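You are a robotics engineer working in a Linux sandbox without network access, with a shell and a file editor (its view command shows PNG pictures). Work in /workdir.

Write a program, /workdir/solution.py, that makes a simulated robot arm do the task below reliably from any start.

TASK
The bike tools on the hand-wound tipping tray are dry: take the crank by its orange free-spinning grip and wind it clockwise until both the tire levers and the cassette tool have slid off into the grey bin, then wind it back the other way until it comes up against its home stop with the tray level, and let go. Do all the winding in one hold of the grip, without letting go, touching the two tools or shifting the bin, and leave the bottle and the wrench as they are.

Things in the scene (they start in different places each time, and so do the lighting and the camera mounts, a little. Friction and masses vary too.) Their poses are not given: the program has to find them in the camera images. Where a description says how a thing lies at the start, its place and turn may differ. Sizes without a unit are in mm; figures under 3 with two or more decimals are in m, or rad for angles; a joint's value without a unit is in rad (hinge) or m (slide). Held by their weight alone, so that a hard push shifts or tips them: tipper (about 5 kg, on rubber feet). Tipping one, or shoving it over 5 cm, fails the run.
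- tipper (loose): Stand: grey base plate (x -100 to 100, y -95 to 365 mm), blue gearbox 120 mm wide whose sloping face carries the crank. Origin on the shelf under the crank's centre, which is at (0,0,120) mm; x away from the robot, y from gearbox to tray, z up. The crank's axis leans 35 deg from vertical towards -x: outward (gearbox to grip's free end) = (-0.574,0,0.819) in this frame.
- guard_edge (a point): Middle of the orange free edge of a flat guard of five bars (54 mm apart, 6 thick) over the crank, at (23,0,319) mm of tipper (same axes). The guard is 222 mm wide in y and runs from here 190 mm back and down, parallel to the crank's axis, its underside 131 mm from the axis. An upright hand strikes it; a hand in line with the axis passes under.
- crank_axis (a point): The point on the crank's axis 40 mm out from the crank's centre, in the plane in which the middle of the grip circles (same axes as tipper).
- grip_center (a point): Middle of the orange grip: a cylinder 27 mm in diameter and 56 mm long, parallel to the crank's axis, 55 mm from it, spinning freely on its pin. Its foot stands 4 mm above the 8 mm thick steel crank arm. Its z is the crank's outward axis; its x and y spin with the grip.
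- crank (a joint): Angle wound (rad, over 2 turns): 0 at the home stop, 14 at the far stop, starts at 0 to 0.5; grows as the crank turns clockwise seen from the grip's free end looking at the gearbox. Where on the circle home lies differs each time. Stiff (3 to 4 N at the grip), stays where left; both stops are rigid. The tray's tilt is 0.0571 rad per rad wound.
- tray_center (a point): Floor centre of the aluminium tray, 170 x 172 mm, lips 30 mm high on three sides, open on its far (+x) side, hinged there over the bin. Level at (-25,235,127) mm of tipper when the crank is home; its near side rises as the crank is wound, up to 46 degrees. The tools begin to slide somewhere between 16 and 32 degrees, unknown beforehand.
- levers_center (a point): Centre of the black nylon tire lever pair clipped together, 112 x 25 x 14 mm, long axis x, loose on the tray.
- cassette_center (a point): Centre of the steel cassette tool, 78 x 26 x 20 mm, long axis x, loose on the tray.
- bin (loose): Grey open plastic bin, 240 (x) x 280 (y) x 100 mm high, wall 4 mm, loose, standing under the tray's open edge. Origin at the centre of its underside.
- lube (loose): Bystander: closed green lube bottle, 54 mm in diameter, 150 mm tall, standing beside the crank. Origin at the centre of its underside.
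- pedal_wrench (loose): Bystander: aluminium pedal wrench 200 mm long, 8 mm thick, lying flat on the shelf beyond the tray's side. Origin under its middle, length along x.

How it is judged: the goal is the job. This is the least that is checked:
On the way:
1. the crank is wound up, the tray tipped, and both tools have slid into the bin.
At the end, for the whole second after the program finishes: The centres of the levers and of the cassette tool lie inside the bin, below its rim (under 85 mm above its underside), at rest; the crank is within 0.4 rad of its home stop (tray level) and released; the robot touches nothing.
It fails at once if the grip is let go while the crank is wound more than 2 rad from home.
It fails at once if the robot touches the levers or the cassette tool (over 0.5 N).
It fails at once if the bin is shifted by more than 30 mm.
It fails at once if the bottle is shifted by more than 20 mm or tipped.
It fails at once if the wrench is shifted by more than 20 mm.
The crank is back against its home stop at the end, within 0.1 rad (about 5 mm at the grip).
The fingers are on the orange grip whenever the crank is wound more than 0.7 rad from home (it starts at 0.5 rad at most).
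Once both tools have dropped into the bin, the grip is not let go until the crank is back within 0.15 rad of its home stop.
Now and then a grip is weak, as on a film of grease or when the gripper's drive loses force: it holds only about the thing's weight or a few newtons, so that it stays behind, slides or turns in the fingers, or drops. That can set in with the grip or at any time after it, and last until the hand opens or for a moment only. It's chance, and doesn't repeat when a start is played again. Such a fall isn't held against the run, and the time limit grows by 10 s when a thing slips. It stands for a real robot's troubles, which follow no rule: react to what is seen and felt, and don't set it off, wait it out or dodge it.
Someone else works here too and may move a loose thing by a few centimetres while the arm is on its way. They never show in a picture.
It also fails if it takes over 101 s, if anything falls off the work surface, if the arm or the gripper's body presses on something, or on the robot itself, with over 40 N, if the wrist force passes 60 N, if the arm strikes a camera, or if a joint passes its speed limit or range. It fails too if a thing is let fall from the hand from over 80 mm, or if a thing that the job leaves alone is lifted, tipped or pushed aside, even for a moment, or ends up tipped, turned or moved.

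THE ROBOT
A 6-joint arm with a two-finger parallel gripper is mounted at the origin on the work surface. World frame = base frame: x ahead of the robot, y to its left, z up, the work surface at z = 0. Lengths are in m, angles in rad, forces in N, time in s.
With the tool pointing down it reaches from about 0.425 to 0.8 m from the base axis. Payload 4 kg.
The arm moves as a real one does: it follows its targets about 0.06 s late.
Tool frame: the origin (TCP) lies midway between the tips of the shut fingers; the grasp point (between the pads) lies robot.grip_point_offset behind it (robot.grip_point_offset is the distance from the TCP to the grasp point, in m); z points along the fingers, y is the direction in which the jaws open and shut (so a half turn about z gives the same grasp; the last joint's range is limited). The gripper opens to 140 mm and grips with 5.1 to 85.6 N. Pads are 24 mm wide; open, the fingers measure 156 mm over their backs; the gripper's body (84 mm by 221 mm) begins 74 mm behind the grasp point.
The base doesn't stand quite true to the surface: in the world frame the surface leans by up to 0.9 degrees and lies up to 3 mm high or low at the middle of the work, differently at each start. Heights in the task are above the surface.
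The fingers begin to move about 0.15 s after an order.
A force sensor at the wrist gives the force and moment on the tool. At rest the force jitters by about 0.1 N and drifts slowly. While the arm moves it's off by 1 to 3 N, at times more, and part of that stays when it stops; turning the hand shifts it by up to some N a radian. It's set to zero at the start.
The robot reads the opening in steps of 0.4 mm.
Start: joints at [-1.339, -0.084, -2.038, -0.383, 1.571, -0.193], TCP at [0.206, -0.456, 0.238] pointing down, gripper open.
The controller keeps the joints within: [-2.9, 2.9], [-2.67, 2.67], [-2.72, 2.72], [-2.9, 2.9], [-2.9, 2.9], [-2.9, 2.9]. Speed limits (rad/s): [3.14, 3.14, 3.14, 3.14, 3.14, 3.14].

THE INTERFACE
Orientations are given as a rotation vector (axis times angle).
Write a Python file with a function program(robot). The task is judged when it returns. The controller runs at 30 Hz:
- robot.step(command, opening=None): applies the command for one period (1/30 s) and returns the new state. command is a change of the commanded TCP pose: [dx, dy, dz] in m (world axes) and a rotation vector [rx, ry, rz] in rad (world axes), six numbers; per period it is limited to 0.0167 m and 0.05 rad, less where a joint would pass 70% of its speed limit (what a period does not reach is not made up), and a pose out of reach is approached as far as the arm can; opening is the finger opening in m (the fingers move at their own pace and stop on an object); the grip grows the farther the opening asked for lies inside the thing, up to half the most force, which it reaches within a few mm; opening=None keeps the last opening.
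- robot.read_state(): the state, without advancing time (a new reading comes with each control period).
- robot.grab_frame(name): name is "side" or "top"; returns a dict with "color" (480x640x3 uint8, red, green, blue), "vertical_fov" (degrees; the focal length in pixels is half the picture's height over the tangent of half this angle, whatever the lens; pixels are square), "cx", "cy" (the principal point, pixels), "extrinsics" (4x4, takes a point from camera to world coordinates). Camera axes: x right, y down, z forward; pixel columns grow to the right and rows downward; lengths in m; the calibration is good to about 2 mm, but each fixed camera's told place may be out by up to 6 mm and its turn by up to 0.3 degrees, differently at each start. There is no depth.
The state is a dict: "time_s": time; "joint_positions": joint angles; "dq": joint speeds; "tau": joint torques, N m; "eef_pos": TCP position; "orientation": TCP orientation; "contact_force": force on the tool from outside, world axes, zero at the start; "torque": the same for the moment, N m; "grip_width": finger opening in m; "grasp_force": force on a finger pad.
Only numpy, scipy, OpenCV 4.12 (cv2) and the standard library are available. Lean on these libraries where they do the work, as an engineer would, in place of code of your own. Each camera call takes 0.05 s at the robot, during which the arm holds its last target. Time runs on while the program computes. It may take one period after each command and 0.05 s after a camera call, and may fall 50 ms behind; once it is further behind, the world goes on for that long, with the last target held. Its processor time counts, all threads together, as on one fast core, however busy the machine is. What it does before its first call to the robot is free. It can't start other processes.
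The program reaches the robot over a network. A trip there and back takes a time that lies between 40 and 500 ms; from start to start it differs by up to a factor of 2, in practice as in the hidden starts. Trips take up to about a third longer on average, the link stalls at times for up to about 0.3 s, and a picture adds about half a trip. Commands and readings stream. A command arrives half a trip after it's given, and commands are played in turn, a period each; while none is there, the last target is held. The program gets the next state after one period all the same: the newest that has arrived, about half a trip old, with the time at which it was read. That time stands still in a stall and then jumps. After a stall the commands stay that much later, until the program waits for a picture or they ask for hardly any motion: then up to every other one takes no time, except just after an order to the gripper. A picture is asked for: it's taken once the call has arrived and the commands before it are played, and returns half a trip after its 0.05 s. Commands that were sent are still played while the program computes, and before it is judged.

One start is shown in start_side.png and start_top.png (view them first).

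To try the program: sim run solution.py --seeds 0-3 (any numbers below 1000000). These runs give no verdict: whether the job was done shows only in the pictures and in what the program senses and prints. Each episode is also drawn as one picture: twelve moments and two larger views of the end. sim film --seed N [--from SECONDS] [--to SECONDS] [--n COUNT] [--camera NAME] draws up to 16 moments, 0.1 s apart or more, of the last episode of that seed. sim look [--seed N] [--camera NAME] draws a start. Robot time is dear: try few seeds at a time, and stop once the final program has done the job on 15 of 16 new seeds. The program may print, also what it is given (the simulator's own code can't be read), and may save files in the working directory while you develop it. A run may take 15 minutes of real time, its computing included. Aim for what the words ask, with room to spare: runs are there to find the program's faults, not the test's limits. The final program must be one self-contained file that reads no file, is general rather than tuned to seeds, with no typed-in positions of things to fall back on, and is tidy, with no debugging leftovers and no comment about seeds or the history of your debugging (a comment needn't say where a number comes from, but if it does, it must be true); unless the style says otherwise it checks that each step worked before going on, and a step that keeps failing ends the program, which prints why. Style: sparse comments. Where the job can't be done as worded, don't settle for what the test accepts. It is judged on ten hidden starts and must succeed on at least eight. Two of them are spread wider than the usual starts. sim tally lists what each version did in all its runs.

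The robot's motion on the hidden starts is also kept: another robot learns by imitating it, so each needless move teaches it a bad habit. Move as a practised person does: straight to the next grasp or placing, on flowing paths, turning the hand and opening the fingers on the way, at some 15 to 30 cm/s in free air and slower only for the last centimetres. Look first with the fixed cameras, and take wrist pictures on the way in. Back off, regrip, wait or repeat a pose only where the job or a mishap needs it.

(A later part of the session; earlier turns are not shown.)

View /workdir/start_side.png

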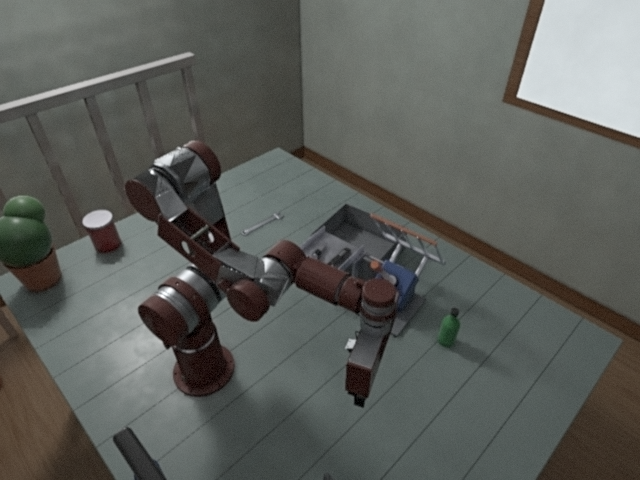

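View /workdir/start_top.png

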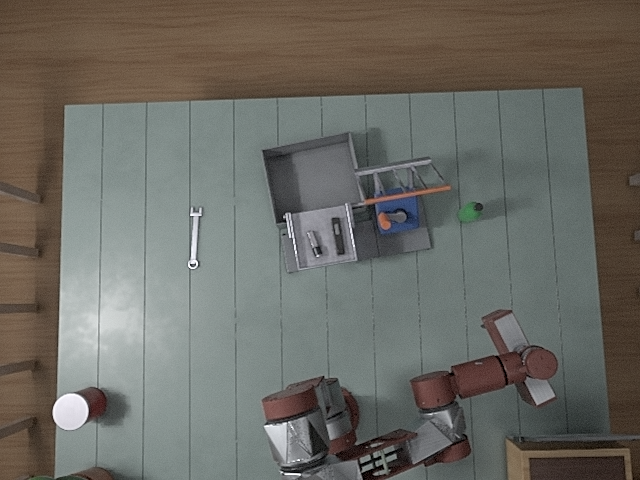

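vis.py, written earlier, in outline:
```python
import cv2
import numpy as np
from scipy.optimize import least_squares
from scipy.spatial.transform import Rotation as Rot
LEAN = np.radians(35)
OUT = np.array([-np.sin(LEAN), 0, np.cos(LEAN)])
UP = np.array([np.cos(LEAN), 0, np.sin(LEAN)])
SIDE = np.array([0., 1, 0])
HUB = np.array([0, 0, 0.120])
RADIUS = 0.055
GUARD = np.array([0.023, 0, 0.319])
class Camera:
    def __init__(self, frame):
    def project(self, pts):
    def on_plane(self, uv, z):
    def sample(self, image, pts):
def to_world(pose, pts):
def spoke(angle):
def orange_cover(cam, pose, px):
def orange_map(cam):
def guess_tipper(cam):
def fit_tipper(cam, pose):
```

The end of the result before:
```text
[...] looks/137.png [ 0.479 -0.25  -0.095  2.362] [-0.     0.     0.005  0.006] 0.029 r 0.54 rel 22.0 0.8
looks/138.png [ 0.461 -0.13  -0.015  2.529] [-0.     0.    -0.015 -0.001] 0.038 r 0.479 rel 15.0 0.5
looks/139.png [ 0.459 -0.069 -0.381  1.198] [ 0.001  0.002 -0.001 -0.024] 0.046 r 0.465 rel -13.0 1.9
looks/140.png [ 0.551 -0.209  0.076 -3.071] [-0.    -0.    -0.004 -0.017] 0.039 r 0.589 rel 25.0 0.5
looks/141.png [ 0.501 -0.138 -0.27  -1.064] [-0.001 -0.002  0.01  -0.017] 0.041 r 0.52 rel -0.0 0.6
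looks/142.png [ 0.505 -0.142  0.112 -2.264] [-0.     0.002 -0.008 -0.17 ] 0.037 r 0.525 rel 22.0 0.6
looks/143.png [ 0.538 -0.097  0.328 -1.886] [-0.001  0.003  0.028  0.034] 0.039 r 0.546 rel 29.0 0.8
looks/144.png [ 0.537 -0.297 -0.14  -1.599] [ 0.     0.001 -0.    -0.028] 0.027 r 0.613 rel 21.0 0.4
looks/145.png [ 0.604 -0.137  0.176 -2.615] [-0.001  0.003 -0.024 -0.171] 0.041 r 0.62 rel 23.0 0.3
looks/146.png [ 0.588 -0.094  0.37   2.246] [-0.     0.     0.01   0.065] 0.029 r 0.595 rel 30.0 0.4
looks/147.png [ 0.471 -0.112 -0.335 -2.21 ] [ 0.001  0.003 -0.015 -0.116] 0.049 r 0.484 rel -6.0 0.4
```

```bash
cd /workdir; cat > probe3.py <<'E'
import numpy as np, pickle
from scipy.spatial.transform import Rotation as Ro
def program(robot):
    s=robot.read_state(); log=[]; pics=[]
    P=s['eef_pos'].copy(); R=Ro.from_rotvec(s['orientation'])
    def go(p,r,T,lin=False):
        nonlocal P,R
        p0=P.copy(); r0=R; w=(r*r0.inv()).as_rotvec(); n=int(T*30)
        for i in range(1,n+1):
            u=i/n
            if not lin:u=u*u*(3-2*u)
            q=p0+(np.array(p)-p0)*u; rr=Ro.from_rotvec(w*u)*r0
            st=robot.step(np.r_[q-P,(rr*R.inv()).as_rotvec()]); P=q;R=rr
            log.append((P.copy(),R.as_rotvec(),st))
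            if lin:
                e=np.linalg.norm(st['eef_pos']-P); j=st['joint_positions']
                if i%4==0: print(round(np.hypot(*st['eef_pos'][:2]),3),round(e,4),j.round(2),st['tau'].round(1),'J4',round(.3155*np.sin(j[1])+.3128*np.sin(j[1]-j[2]),3),round(.3016+.3155*np.cos(j[1])+.3128*np.cos(j[1]-j[2]),3))
                if e>0.017: break
        if lin:
            for i in range(5): st=robot.step(np.zeros(6))
            pics.append((robot.grab_frame('top'),robot.grab_frame('side'),st)); print('stop',P,st['eef_pos'])
    D=Ro.from_rotvec([np.pi,0,0]); az=-1.05; d=np.array([np.cos(az),np.sin(az),0])
    for t,r0 in ((35,.54),(17,.50)):
        H=Ro.from_euler('z',az)*Ro.from_euler('y',-t,degrees=True)*D
        go(d*r0+[0,0,.12],H,1.5)
        go(d*.38+[0,0,.12],H,(r0-.38)/.05,True)
    pickle.dump((log,pics),open('data/near.pkl','wb'))
E
sim run probe3.py --seeds 1; python -c "
import pickle,cv2,numpy as np
log,p=pickle.load(open('data/near.pkl','rb'))
cv2.imwrite('z.png',cv2.resize(np.vstack([np.hstack([x[k]['color'] for x in p]) for k in (0,1)])[...,::-1],None,fx=1.5,fy=1.5))"
```

View /workdir/z.png

```text
seed 1: stopped at 3.89 s: the arm or the gripper's body pressed on something with over 40 N (3.89 s)
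  peaks (forces smoothed over 0.04 s; joint_speed as a share of its limit): {'wrist_N': 10.32, 'joint_speed': 0.68}
  printed:
    0.544 0.0111 [-1.3   0.82 -2.44 -2.29  1.71 -0.2 ] [ -1.4 -43.1  -3.2  -8.3   0.4  -0. ] J4 0.194 0.206
    0.538 0.013 [-1.3   0.82 -2.46 -2.32  1.71 -0.21] [ -1.3 -29.3   2.4  -7.3   0.4  -0.2] J4 0.188 0.207
    0.531 0.0134 [-1.31  0.82 -2.48 -2.34  1.72 -0.21] [ -1.2 -28.8   1.2  -7.1   0.4  -0.2] J4 0.181 0.208
    0.525 0.0131 [-1.31  0.83 -2.5  -2.37  1.72 -0.21] [ -1.1 -29.    0.5  -7.1   0.4  -0.2] J4 0.173 0.208
    0.518 0.0129 [-1.32  0.84 -2.52 -2.4   1.72 -0.22] [ -1.2 -28.6  -0.1  -7.1   0.4  -0.2] J4 0.166 0.208
    0.511 0.0128 [-1.32  0.85 -2.54 -2.43  1.73 -0.22] [ -1.2 -28.1  -0.7  -7.1   0.4  -0.2] J4 0.159 0.208
    0.504 0.0128 [-1.33  0.86 -2.56 -2.46  1.73 -0.23] [ -1.2 -27.6  -1.3  -7.1   0.4  -0.2] J4 0.152 0.208
    0.498 0.0128 [-1.33  0.87 -2.58 -2.49  1.73 -0.23] [ -1.2 -27.2  -1.9  -7.2   0.4  -0.2] J4 0.145 0.208
    0.491 0.0128 [-1.34  0.88 -2.6  -2.52  1.74 -0.24] [ -1.2 -26.8  -2.6  -7.2   0.4  -0.2] J4 0.138 0.208
    0.484 0.0128 [-1.34  0.89 -2.62 -2.55  1.74 -0.24] [ -1.2 -26.4  -3.2  -7.2   0.4  -0.2] J4 0.131 0.208
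    0.478 0.0128 [-1.35  0.91 -2.64 -2.59  1.74 -0.25] [ -1.2 -26.   -3.9  -7.2   0.5  -0.2] J4 0.124 0.208
    0.471 0.0128 [-1.36  0.93 -2.66 -2.62  1.75 -0.25] [ -1.2 -25.6  -4.7  -7.2   0.5  -0.2] J4 0.117 0.208
    0.464 0.0128 [-1.36  0.95 -2.68 -2.66  1.75 -0.26] [ -1.2 -25.2  -5.4  -7.2   0.5  -0.2] J4 0.11 0.209
    0.458 0.0128 [-1.37  0.98 -2.7  -2.7   1.75 -0.26] [ -1.3 -24.8  -6.2  -7.2   0.5  -0.2] J4 0.103 0.209
    0.451 0.0129 [-1.38  1.   -2.71 -2.75  1.76 -0.27] [ -0.9 -23.4  -6.3  -7.2   0.5  -0.2] J4 0.096 0.209
    0.447 0.0141 [-1.38  1.04 -2.72 -2.79  1.76 -0.27] [ -1.1 -23.8  -6.6  -7.2   0.5  -0.2] J4 0.091 0.207
    0.443 0.0164 [-1.38  1.08 -2.72 -2.83  1.76 -0.27] [ -1.2 -24.8  -7.   -7.2   0.5  -0.2] J4 0.087 0.203
seed 1 drawn, picture: /workdir/pics/film_4_1.png
1 run
Traceback (most recent call last):
  File "<string>", line 3, in <module>
    log,p=pickle.load(open('data/near.pkl','rb'))
                      ~~~~^^^^^^^^^^^^^^^^^^^^^^
FileNotFoundError: [Errno 2] No such file or directory: 'data/near.pkl'
```

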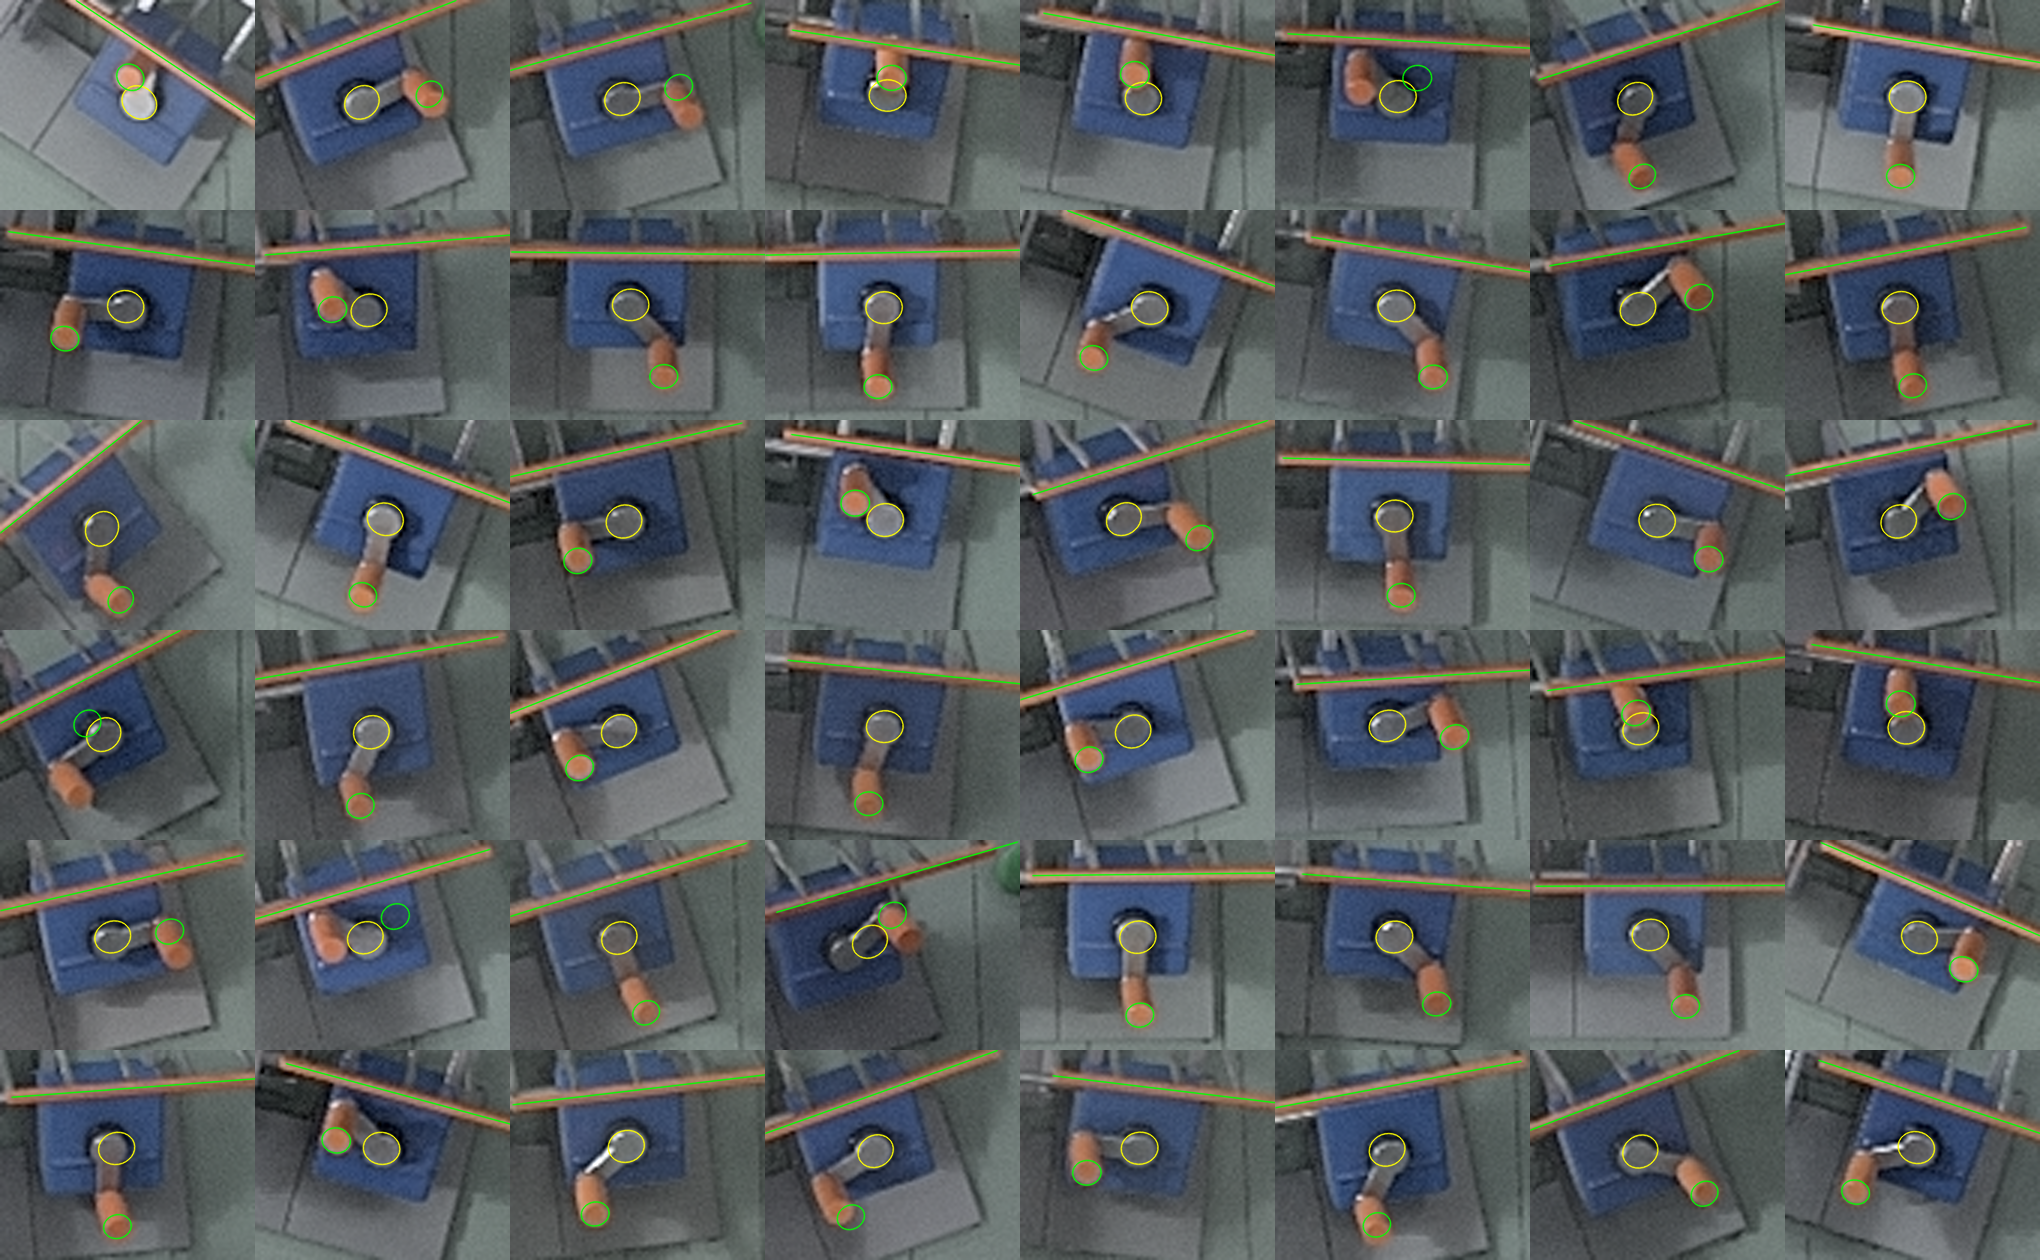

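View /workdir/pics/film_4_1.png

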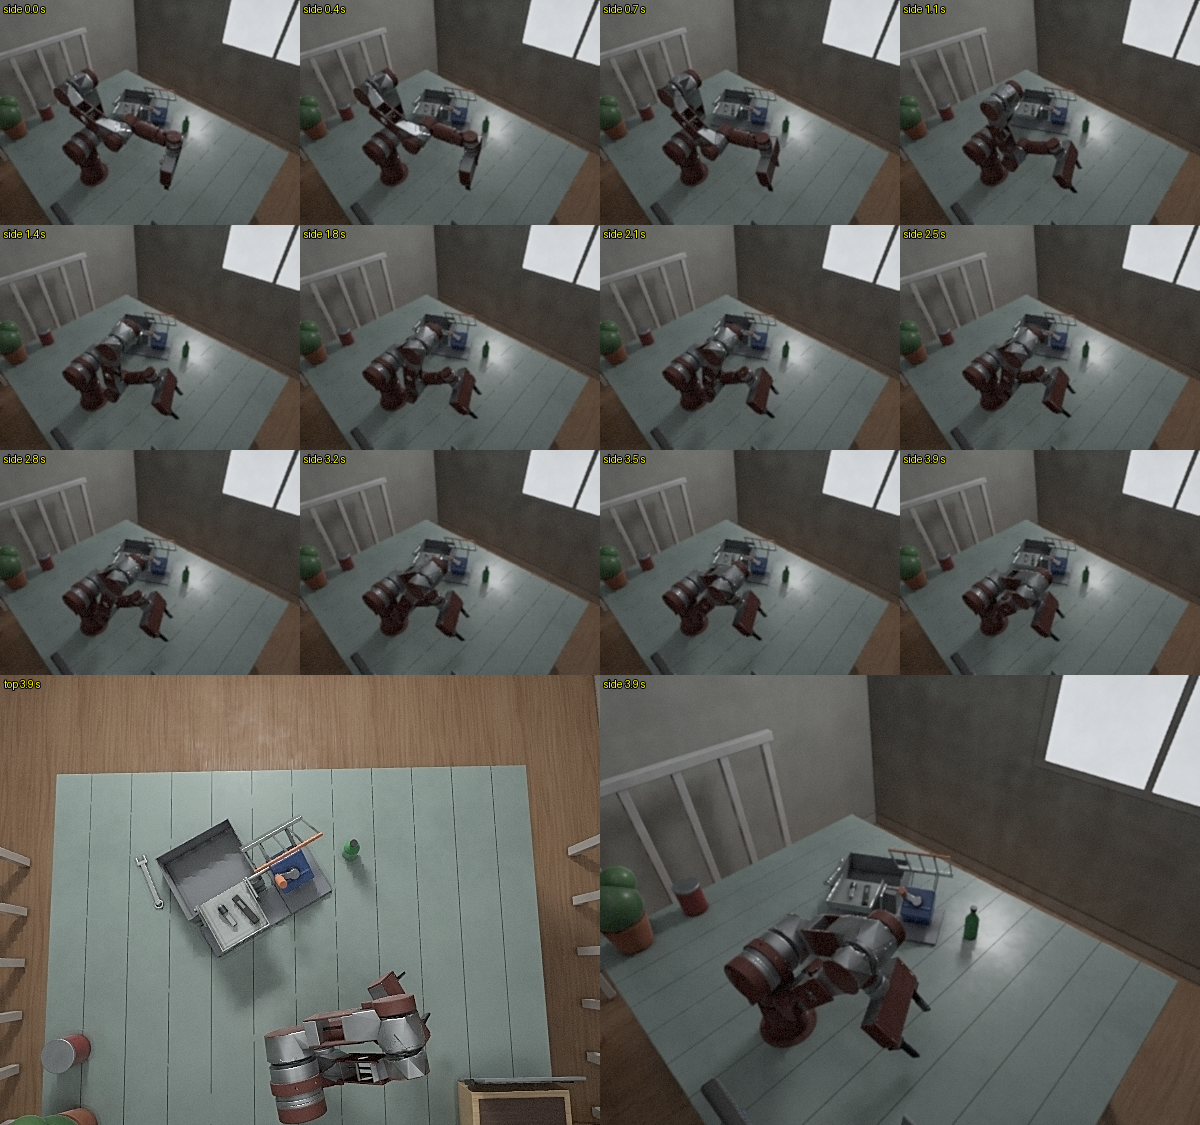

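```bash
cd /workdir; cat > kin.py <<'E'
from vis import *
SHOULDER, UPPER, FORE, OFFSET, LINK, TOOL = 0.30155, 0.31551, 0.31282, 0.09566, 0.22706, 0.26047
def forward(q):
    q=np.atleast_2d(q)
    tilt=np.c_[q[:,1],q[:,1]-q[:,2],q[:,1]-q[:,2]+q[:,3]]
    arm=np.c_[np.sin(tilt)@[UPPER,FORE,LINK],np.full(len(q),OFFSET),SHOULDER+np.cos(tilt)@[UPPER,FORE,LINK]]
    base=Rot.from_euler('z',q[:,0])
    hand=base*Rot.from_euler('YZ',np.c_[tilt[:,2],q[:,4]])*Rot.from_euler('XZ',np.c_[np.full(len(q),np.pi/2),q[:,5]+np.pi*K6])
    return base.apply(arm)+hand.apply([0,0,TOOL]),hand
K6=0
def inverse(pos,hand,flip):
    z=hand.apply([0,0,1.]);w=np.atleast_2d(pos-TOOL*z);z=np.broadcast_to(z,w.shape)
    q1=np.arctan2(w[:,1],w[:,0])-np.arcsin(OFFSET/np.hypot(w[:,0],w[:,1]))
    base=Rot.from_euler('z',-q1);w=base.apply(w);zz=base.apply(z.copy())
    s=-1 if flip else 1
    q5=s*np.arccos(-zz[:,1]);a=np.arctan2(-s*zz[:,2],s*zz[:,0])%(2*np.pi)
    r,h=w[:,0]-LINK*np.sin(a),w[:,2]-SHOULDER-LINK*np.cos(a)
    q3=-np.arccos((r*r+h*h-UPPER**2-FORE**2)/(2*UPPER*FORE))
    q2=np.arctan2(r,h)+np.arctan2(FORE*np.sin(q3),UPPER+FORE*np.cos(q3))
    q=np.c_[q1,q2,q3,a-q2+q3,q5,0*q1]
    q[:,5]=(forward(np.nan_to_num(q))[1].inv()*hand).as_rotvec()[:,2]
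    return q
def hand_rot(roll,pitch):
    inline=Rot.from_matrix(np.c_[UP,-SIDE,-OUT])
    return inline*Rot.from_euler('ZY',[roll,pitch])
E
cat > geo.py <<'E'
import kin,pickle
from kin import *
log,_=pickle.load(open('data/hand.pkl','rb'))
Q=np.array([l[2]['joint_positions'] for l in log]);X=np.array([l[2]['eef_pos'] for l in log]);O=Rot.from_rotvec([l[2]['orientation'] for l in log])
p,h=forward(Q);print(abs(p-X).max(),(h.inv()*O).as_rotvec()[[0,100,200]])
print('tool z',hand_rot(0,.2).apply([0,0,1]),'y end with roll',hand_rot(.3,0).apply([0,-1,0])@UP)
def tray(phi):
    s,hh,y=np.meshgrid(np.linspace(.1,.173,20),[-.003,.015,.03],[.146,.16,.18],indexing='ij')
    s,hh,y=s.ravel(),hh.ravel(),y.ravel()
    return np.c_[.06-s*np.cos(phi)+hh*np.sin(phi),y,.127+s*np.sin(phi)+hh*np.cos(phi)]
TR={m:np.vstack([tray(f) for f in np.radians(np.arange(0,m+1,3))]) for m in (36,45)}
G=np.array([GUARD+y*SIDE-d*OUT for y in np.linspace(-.111,.111,30) for d in (0,.02,.04)])
def box(P,lo,hi): 
    d=np.maximum(lo-P,P-hi);return (np.linalg.norm(np.maximum(d,0),axis=-1)+np.minimum(d.max(-1),0)).min()
def clear(th,roll,pitch,depth,P,hw=.026,front=.094):
    R=hand_rot(roll,pitch);tcp=HUB+RADIUS*spoke(th)+depth*OUT+R.apply([0,0,.0115])
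    L=R.inv().apply(P-tcp);return box(L,np.array([-hw,-.111,-.197]),np.array([hw,.111,-front]))
if __name__=='__main__':
  TH=np.radians(np.arange(0,360,10))
  for depth in (.045,):
   for pitch in (0,5,10,15,20):
    print('depth',depth,'pitch',pitch)
    for roll in (0,10,15,20,25,30,35,40,45):
        print('  ',roll,[round(1e3*min(clear(t,np.radians(roll),np.radians(pitch),depth,P,*b) for t in TH)-k) for b in ((.026,.094),(.042,.0855)) for P,k in ((TR[36],0),(TR[45],0),(G,5))])
E
python geo.py
```

```text
4.440892098500626e-16 [[-1.47399690e-16  6.55109733e-17  1.57079633e+00]
 [ 0.00000000e+00 -6.12238582e-16  1.57079633e+00]
 [-6.16573867e-16 -7.32181467e-17  1.57079633e+00]]
tool z [ 0.72488348  0.         -0.68887149] y end with roll 0.2955202066613396
depth 0.045 pitch 0
   0 [-17, -17, 47, -20, -20, 31]
   10 [-17, -17, 28, -21, -21, 12]
   15 [-17, -17, 19, -21, -21, 4]
   20 [-17, -17, 11, -21, -21, -4]
   25 [-13, -14, 3, -20, -20, -10]
   30 [-11, -13, -4, -19, -19, -14]
   35 [-8, -11, -9, -16, -17, -19]
   40 [-3, -7, -14, -12, -14, -22]
   45 [2, -2, -17, -10, -12, -26]
depth 0.045 pitch 5
   0 [-15, -15, 54, -20, -20, 38]
   10 [-17, -17, 35, -21, -21, 19]
   15 [-18, -18, 26, -23, -23, 11]
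   20 [-18, -18, 18, -23, -23, 3]
   25 [-18, -18, 9, -22, -22, -5]
   30 [-14, -15, 1, -21, -22, -9]
   35 [-11, -14, -5, -21, -21, -13]
   40 [-9, -10, -9, -18, -19, -17]
   45 [-3, -8, -13, -13, -16, -21]
depth 0.045 pitch 10
   0 [-14, -14, 62, -19, -19, 45]
   10 [-17, -17, 43, -22, -22, 26]
   15 [-18, -18, 33, -24, -24, 17]
   20 [-19, -19, 25, -25, -25, 9]
   25 [-19, -19, 16, -25, -25, 1]
   30 [-20, -20, 8, -24, -24, -5]
   35 [-16, -17, 1, -23, -24, -10]
   40 [-12, -14, -4, -21, -23, -12]
   45 [-9, -12, -9, -20, -20, -16]
depth 0.045 pitch 15
   0 [-13, -13, 69, -19, -19, 52]
   10 [-17, -17, 50, -22, -22, 33]
   15 [-19, -19, 41, -25, -25, 24]
   20 [-20, -20, 32, -26, -26, 15]
   25 [-20, -20, 23, -27, -27, 7]
   30 [-21, -21, 14, -29, -29, 0]
   35 [-21, -21, 6, -27, -27, -6]
   40 [-18, -19, 0, -25, -25, -10]
   45 [-13, -16, -4, -23, -25, -12]
depth 0.045 pitch 20
   0 [-13, -13, 77, -17, -17, 59]
   10 [-18, -18, 57, -24, -24, 40]
   15 [-20, -20, 48, -26, -26, 31]
   20 [-21, -21, 39, -28, -28, 22]
   25 [-23, -23, 30, -29, -29, 13]
   30 [-22, -23, 21, -30, -30, 5]
   35 [-23, -23, 13, -31, -31, -1]
   40 [-23, -23, 5, -31, -31, -6]
   45 [-21, -22, -2, -29, -29, -9]
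```

```bash
cd /workdir; sed -i 's/q\[:,5\]+np.pi\*K6/q[:,5]+np.pi\/2/' kin.py; cat > geo2.py <<'E'
from geo import *
TH=np.radians(np.arange(0,360,10))
for depth in (.04,.05):
   for pitch in (0,10,15,20,25):
    print('depth',depth,'pitch',pitch)
    for roll in (-15,-20,-25,-30,-35,-40):
        print('  ',roll,[round(1e3*(min(clear(t,np.radians(roll),np.radians(pitch),depth,P,*b) for t in TH)-k)) for b in ((.026,.094),(.042,.0855)) for P,k in ((TR[36],0),(TR[45],0),(G,.005))])
print('inline, per angle: tray/guard')
for depth in (.045,.05):
 for roll in (0,-15,-30,-40,-50,-60,-70):
  print(roll,' '.join('%3d/%3d'%(1e3*clear(t,np.radians(roll),0,depth,TR[45],.03,.09),1e3*clear(t,np.radians(roll),0,depth,G,.03,.09)-5) for t in np.radians(np.arange(0,-200,-15))))
E
python geo2.py
```

```text
4.440892098500626e-16 [[-1.17961196e-16  1.64798730e-17  2.22579930e-16]
 [-5.64001970e-16 -3.32742494e-16 -2.99131379e-16]
 [-4.99600361e-16  2.77555756e-16  3.88578059e-16]]
tool z [ 0.72488348  0.         -0.68887149] y end with roll 0.2955202066613396
depth 0.04 pitch 0
   -15 [-15, -15, 19, -20, -20, 4]
   -20 [-13, -13, 11, -21, -21, -4]
   -25 [-12, -12, 3, -19, -19, -10]
   -30 [-9, -9, -4, -17, -17, -14]
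   -35 [-5, -5, -9, -15, -15, -19]
   -40 [-2, -2, -14, -12, -12, -22]
depth 0.04 pitch 10
   -15 [-12, -12, 34, -17, -17, 18]
   -20 [-8, -8, 25, -15, -15, 10]
   -25 [-4, -4, 16, -13, -13, 2]
   -30 [-2, -2, 8, -11, -11, -5]
   -35 [1, 1, 1, -7, -7, -10]
   -40 [7, 7, -5, -4, -4, -14]
depth 0.04 pitch 15
   -15 [-9, -9, 41, -15, -15, 25]
   -20 [-5, -5, 32, -13, -13, 16]
   -25 [-2, -2, 23, -10, -10, 9]
   -30 [1, 1, 15, -8, -8, 1]
   -35 [7, 7, 7, -3, -3, -5]
   -40 [13, 13, 0, -1, -1, -10]
depth 0.04 pitch 20
   -15 [-7, -7, 48, -13, -13, 31]
   -20 [-3, -3, 39, -10, -10, 23]
   -25 [0, 0, 30, -7, -7, 14]
   -30 [5, 5, 21, -5, -5, 7]
   -35 [11, 11, 13, -1, -1, 0]
   -40 [18, 18, 5, 5, 5, -5]
depth 0.04 pitch 25
   -15 [-5, -5, 55, -11, -11, 38]
   -20 [-1, -1, 46, -8, -8, 29]
   -25 [4, 4, 37, -6, -6, 20]
   -30 [9, 9, 28, -1, -1, 13]
   -35 [16, 16, 19, 4, 4, 5]
   -40 [23, 23, 11, 9, 9, -2]
depth 0.05 pitch 0
   -15 [-10, -10, 19, -19, -19, 4]
   -20 [-8, -8, 11, -17, -17, -4]
   -25 [-6, -6, 3, -15, -15, -10]
   -30 [-3, -3, -4, -13, -13, -14]
   -35 [-1, -1, -9, -11, -11, -19]
   -40 [2, 2, -14, -8, -8, -22]
depth 0.05 pitch 10
   -15 [-5, -5, 34, -13, -13, 17]
   -20 [-3, -3, 25, -12, -12, 8]
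   -25 [0, 0, 17, -10, -10, 0]
   -30 [2, 2, 9, -7, -7, -5]
   -35 [8, 8, 2, -3, -3, -8]
   -40 [13, 13, -4, 0, 0, -13]
depth 0.05 pitch 15
   -15 [-3, -3, 41, -11, -11, 24]
   -20 [-1, -1, 32, -9, -9, 15]
   -25 [3, 3, 24, -6, -6, 7]
   -30 [7, 7, 15, -4, -4, 0]
   -35 [12, 12, 8, 0, 0, -4]
   -40 [18, 18, 2, 5, 5, -9]
depth 0.05 pitch 20
   -15 [-1, -1, 48, -8, -8, 31]
   -20 [2, 2, 39, -6, -6, 22]
   -25 [6, 6, 30, -3, -3, 14]
   -30 [11, 11, 22, 1, 1, 6]
   -35 [17, 17, 14, 5, 5, 0]
   -40 [24, 24, 7, 10, 10, -4]
depth 0.05 pitch 25
   -15 [0, 0, 55, -7, -7, 38]
   -20 [4, 4, 46, -4, -4, 29]
   -25 [9, 9, 37, 0, 0, 20]
   -30 [15, 15, 28, 4, 4, 13]
   -35 [21, 21, 19, 9, 9, 5]
   -40 [29, 29, 12, 15, 15, 0]
inline, per angle: tray/guard
0  34/ 42  20/ 44   7/ 50  -3/ 59 -12/ 70 -18/ 83 -17/ 97 -14/112 -11/125  -3/136   7/145  20/151  34/152  49/151
-15  31/ 15  16/ 17   3/ 22  -6/ 31 -13/ 42 -14/ 56 -11/ 70  -8/ 84  -4/ 97   1/109   7/117  19/123  33/125  46/123
-30  34/ -7  20/ -5   7/  0  -2/  7  -9/ 19  -8/ 32  -4/ 46   0/ 60   7/ 74  17/ 85  26/ 94  35/ 99  45/101  56/ 99
-40  41/-16  27/-14  14/ -9   2/ -5  -3/  6  -1/ 19   1/ 33   9/ 47  18/ 61  29/ 72  39/ 81  49/ 86  59/ 88  69/ 86
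-50  51/-22  37/-20  24/-15  12/-11   5/ -2   6/  9  12/ 23  20/ 37  30/ 51  41/ 62  53/ 71  65/ 76  76/ 78  86/ 76
-60  64/-27  50/-26  37/-22  26/-16  20/ -6  20/  3  25/ 16  32/ 31  42/ 44  54/ 55  67/ 64  80/ 70  92/ 71 103/ 69
-70  79/-31  65/-31  52/-27  42/-20  37/-11  36/  0  39/ 13  45/ 27  54/ 41  65/ 52  78/ 61  92/ 66 105/ 68 117/ 66
0  34/ 42  20/ 44   7/ 50  -3/ 59 -12/ 70 -16/ 83 -13/ 97  -9/112  -6/125  -3/136   7/145  20/151  35/152  49/151
-15  31/ 15  16/ 17   3/ 22  -6/ 31 -13/ 42 -12/ 56  -7/ 70  -3/ 84   0/ 97   5/109  11/117  22/123  34/125  47/123
-30  34/ -7  20/ -5   7/  0  -2/  7  -6/ 19  -4/ 32   0/ 46   5/ 60  11/ 74  20/ 85  29/ 94  38/ 99  48/101  58/ 99
-40  41/-16  27/-14  14/ -9   2/ -5  -2/  6   0/ 19   5/ 33  12/ 47  21/ 61  32/ 72  42/ 81  52/ 86  62/ 88  71/ 86
-50  51/-22  37/-20  24/-15  12/-11   7/ -2  10/  9  15/ 23  23/ 37  33/ 51  44/ 62  56/ 71  67/ 76  78/ 78  87/ 76
-60  64/-26  50/-26  37/-22  27/-16  22/ -6  23/  3  28/ 16  35/ 31  45/ 44  56/ 55  69/ 64  82/ 70  94/ 71 105/ 69
-70  80/-26  66/-26  53/-26  43/-20  38/-11  38/  0  41/ 13  47/ 27  56/ 41  67/ 52  80/ 61  93/ 66 106/ 68 119/ 66
```

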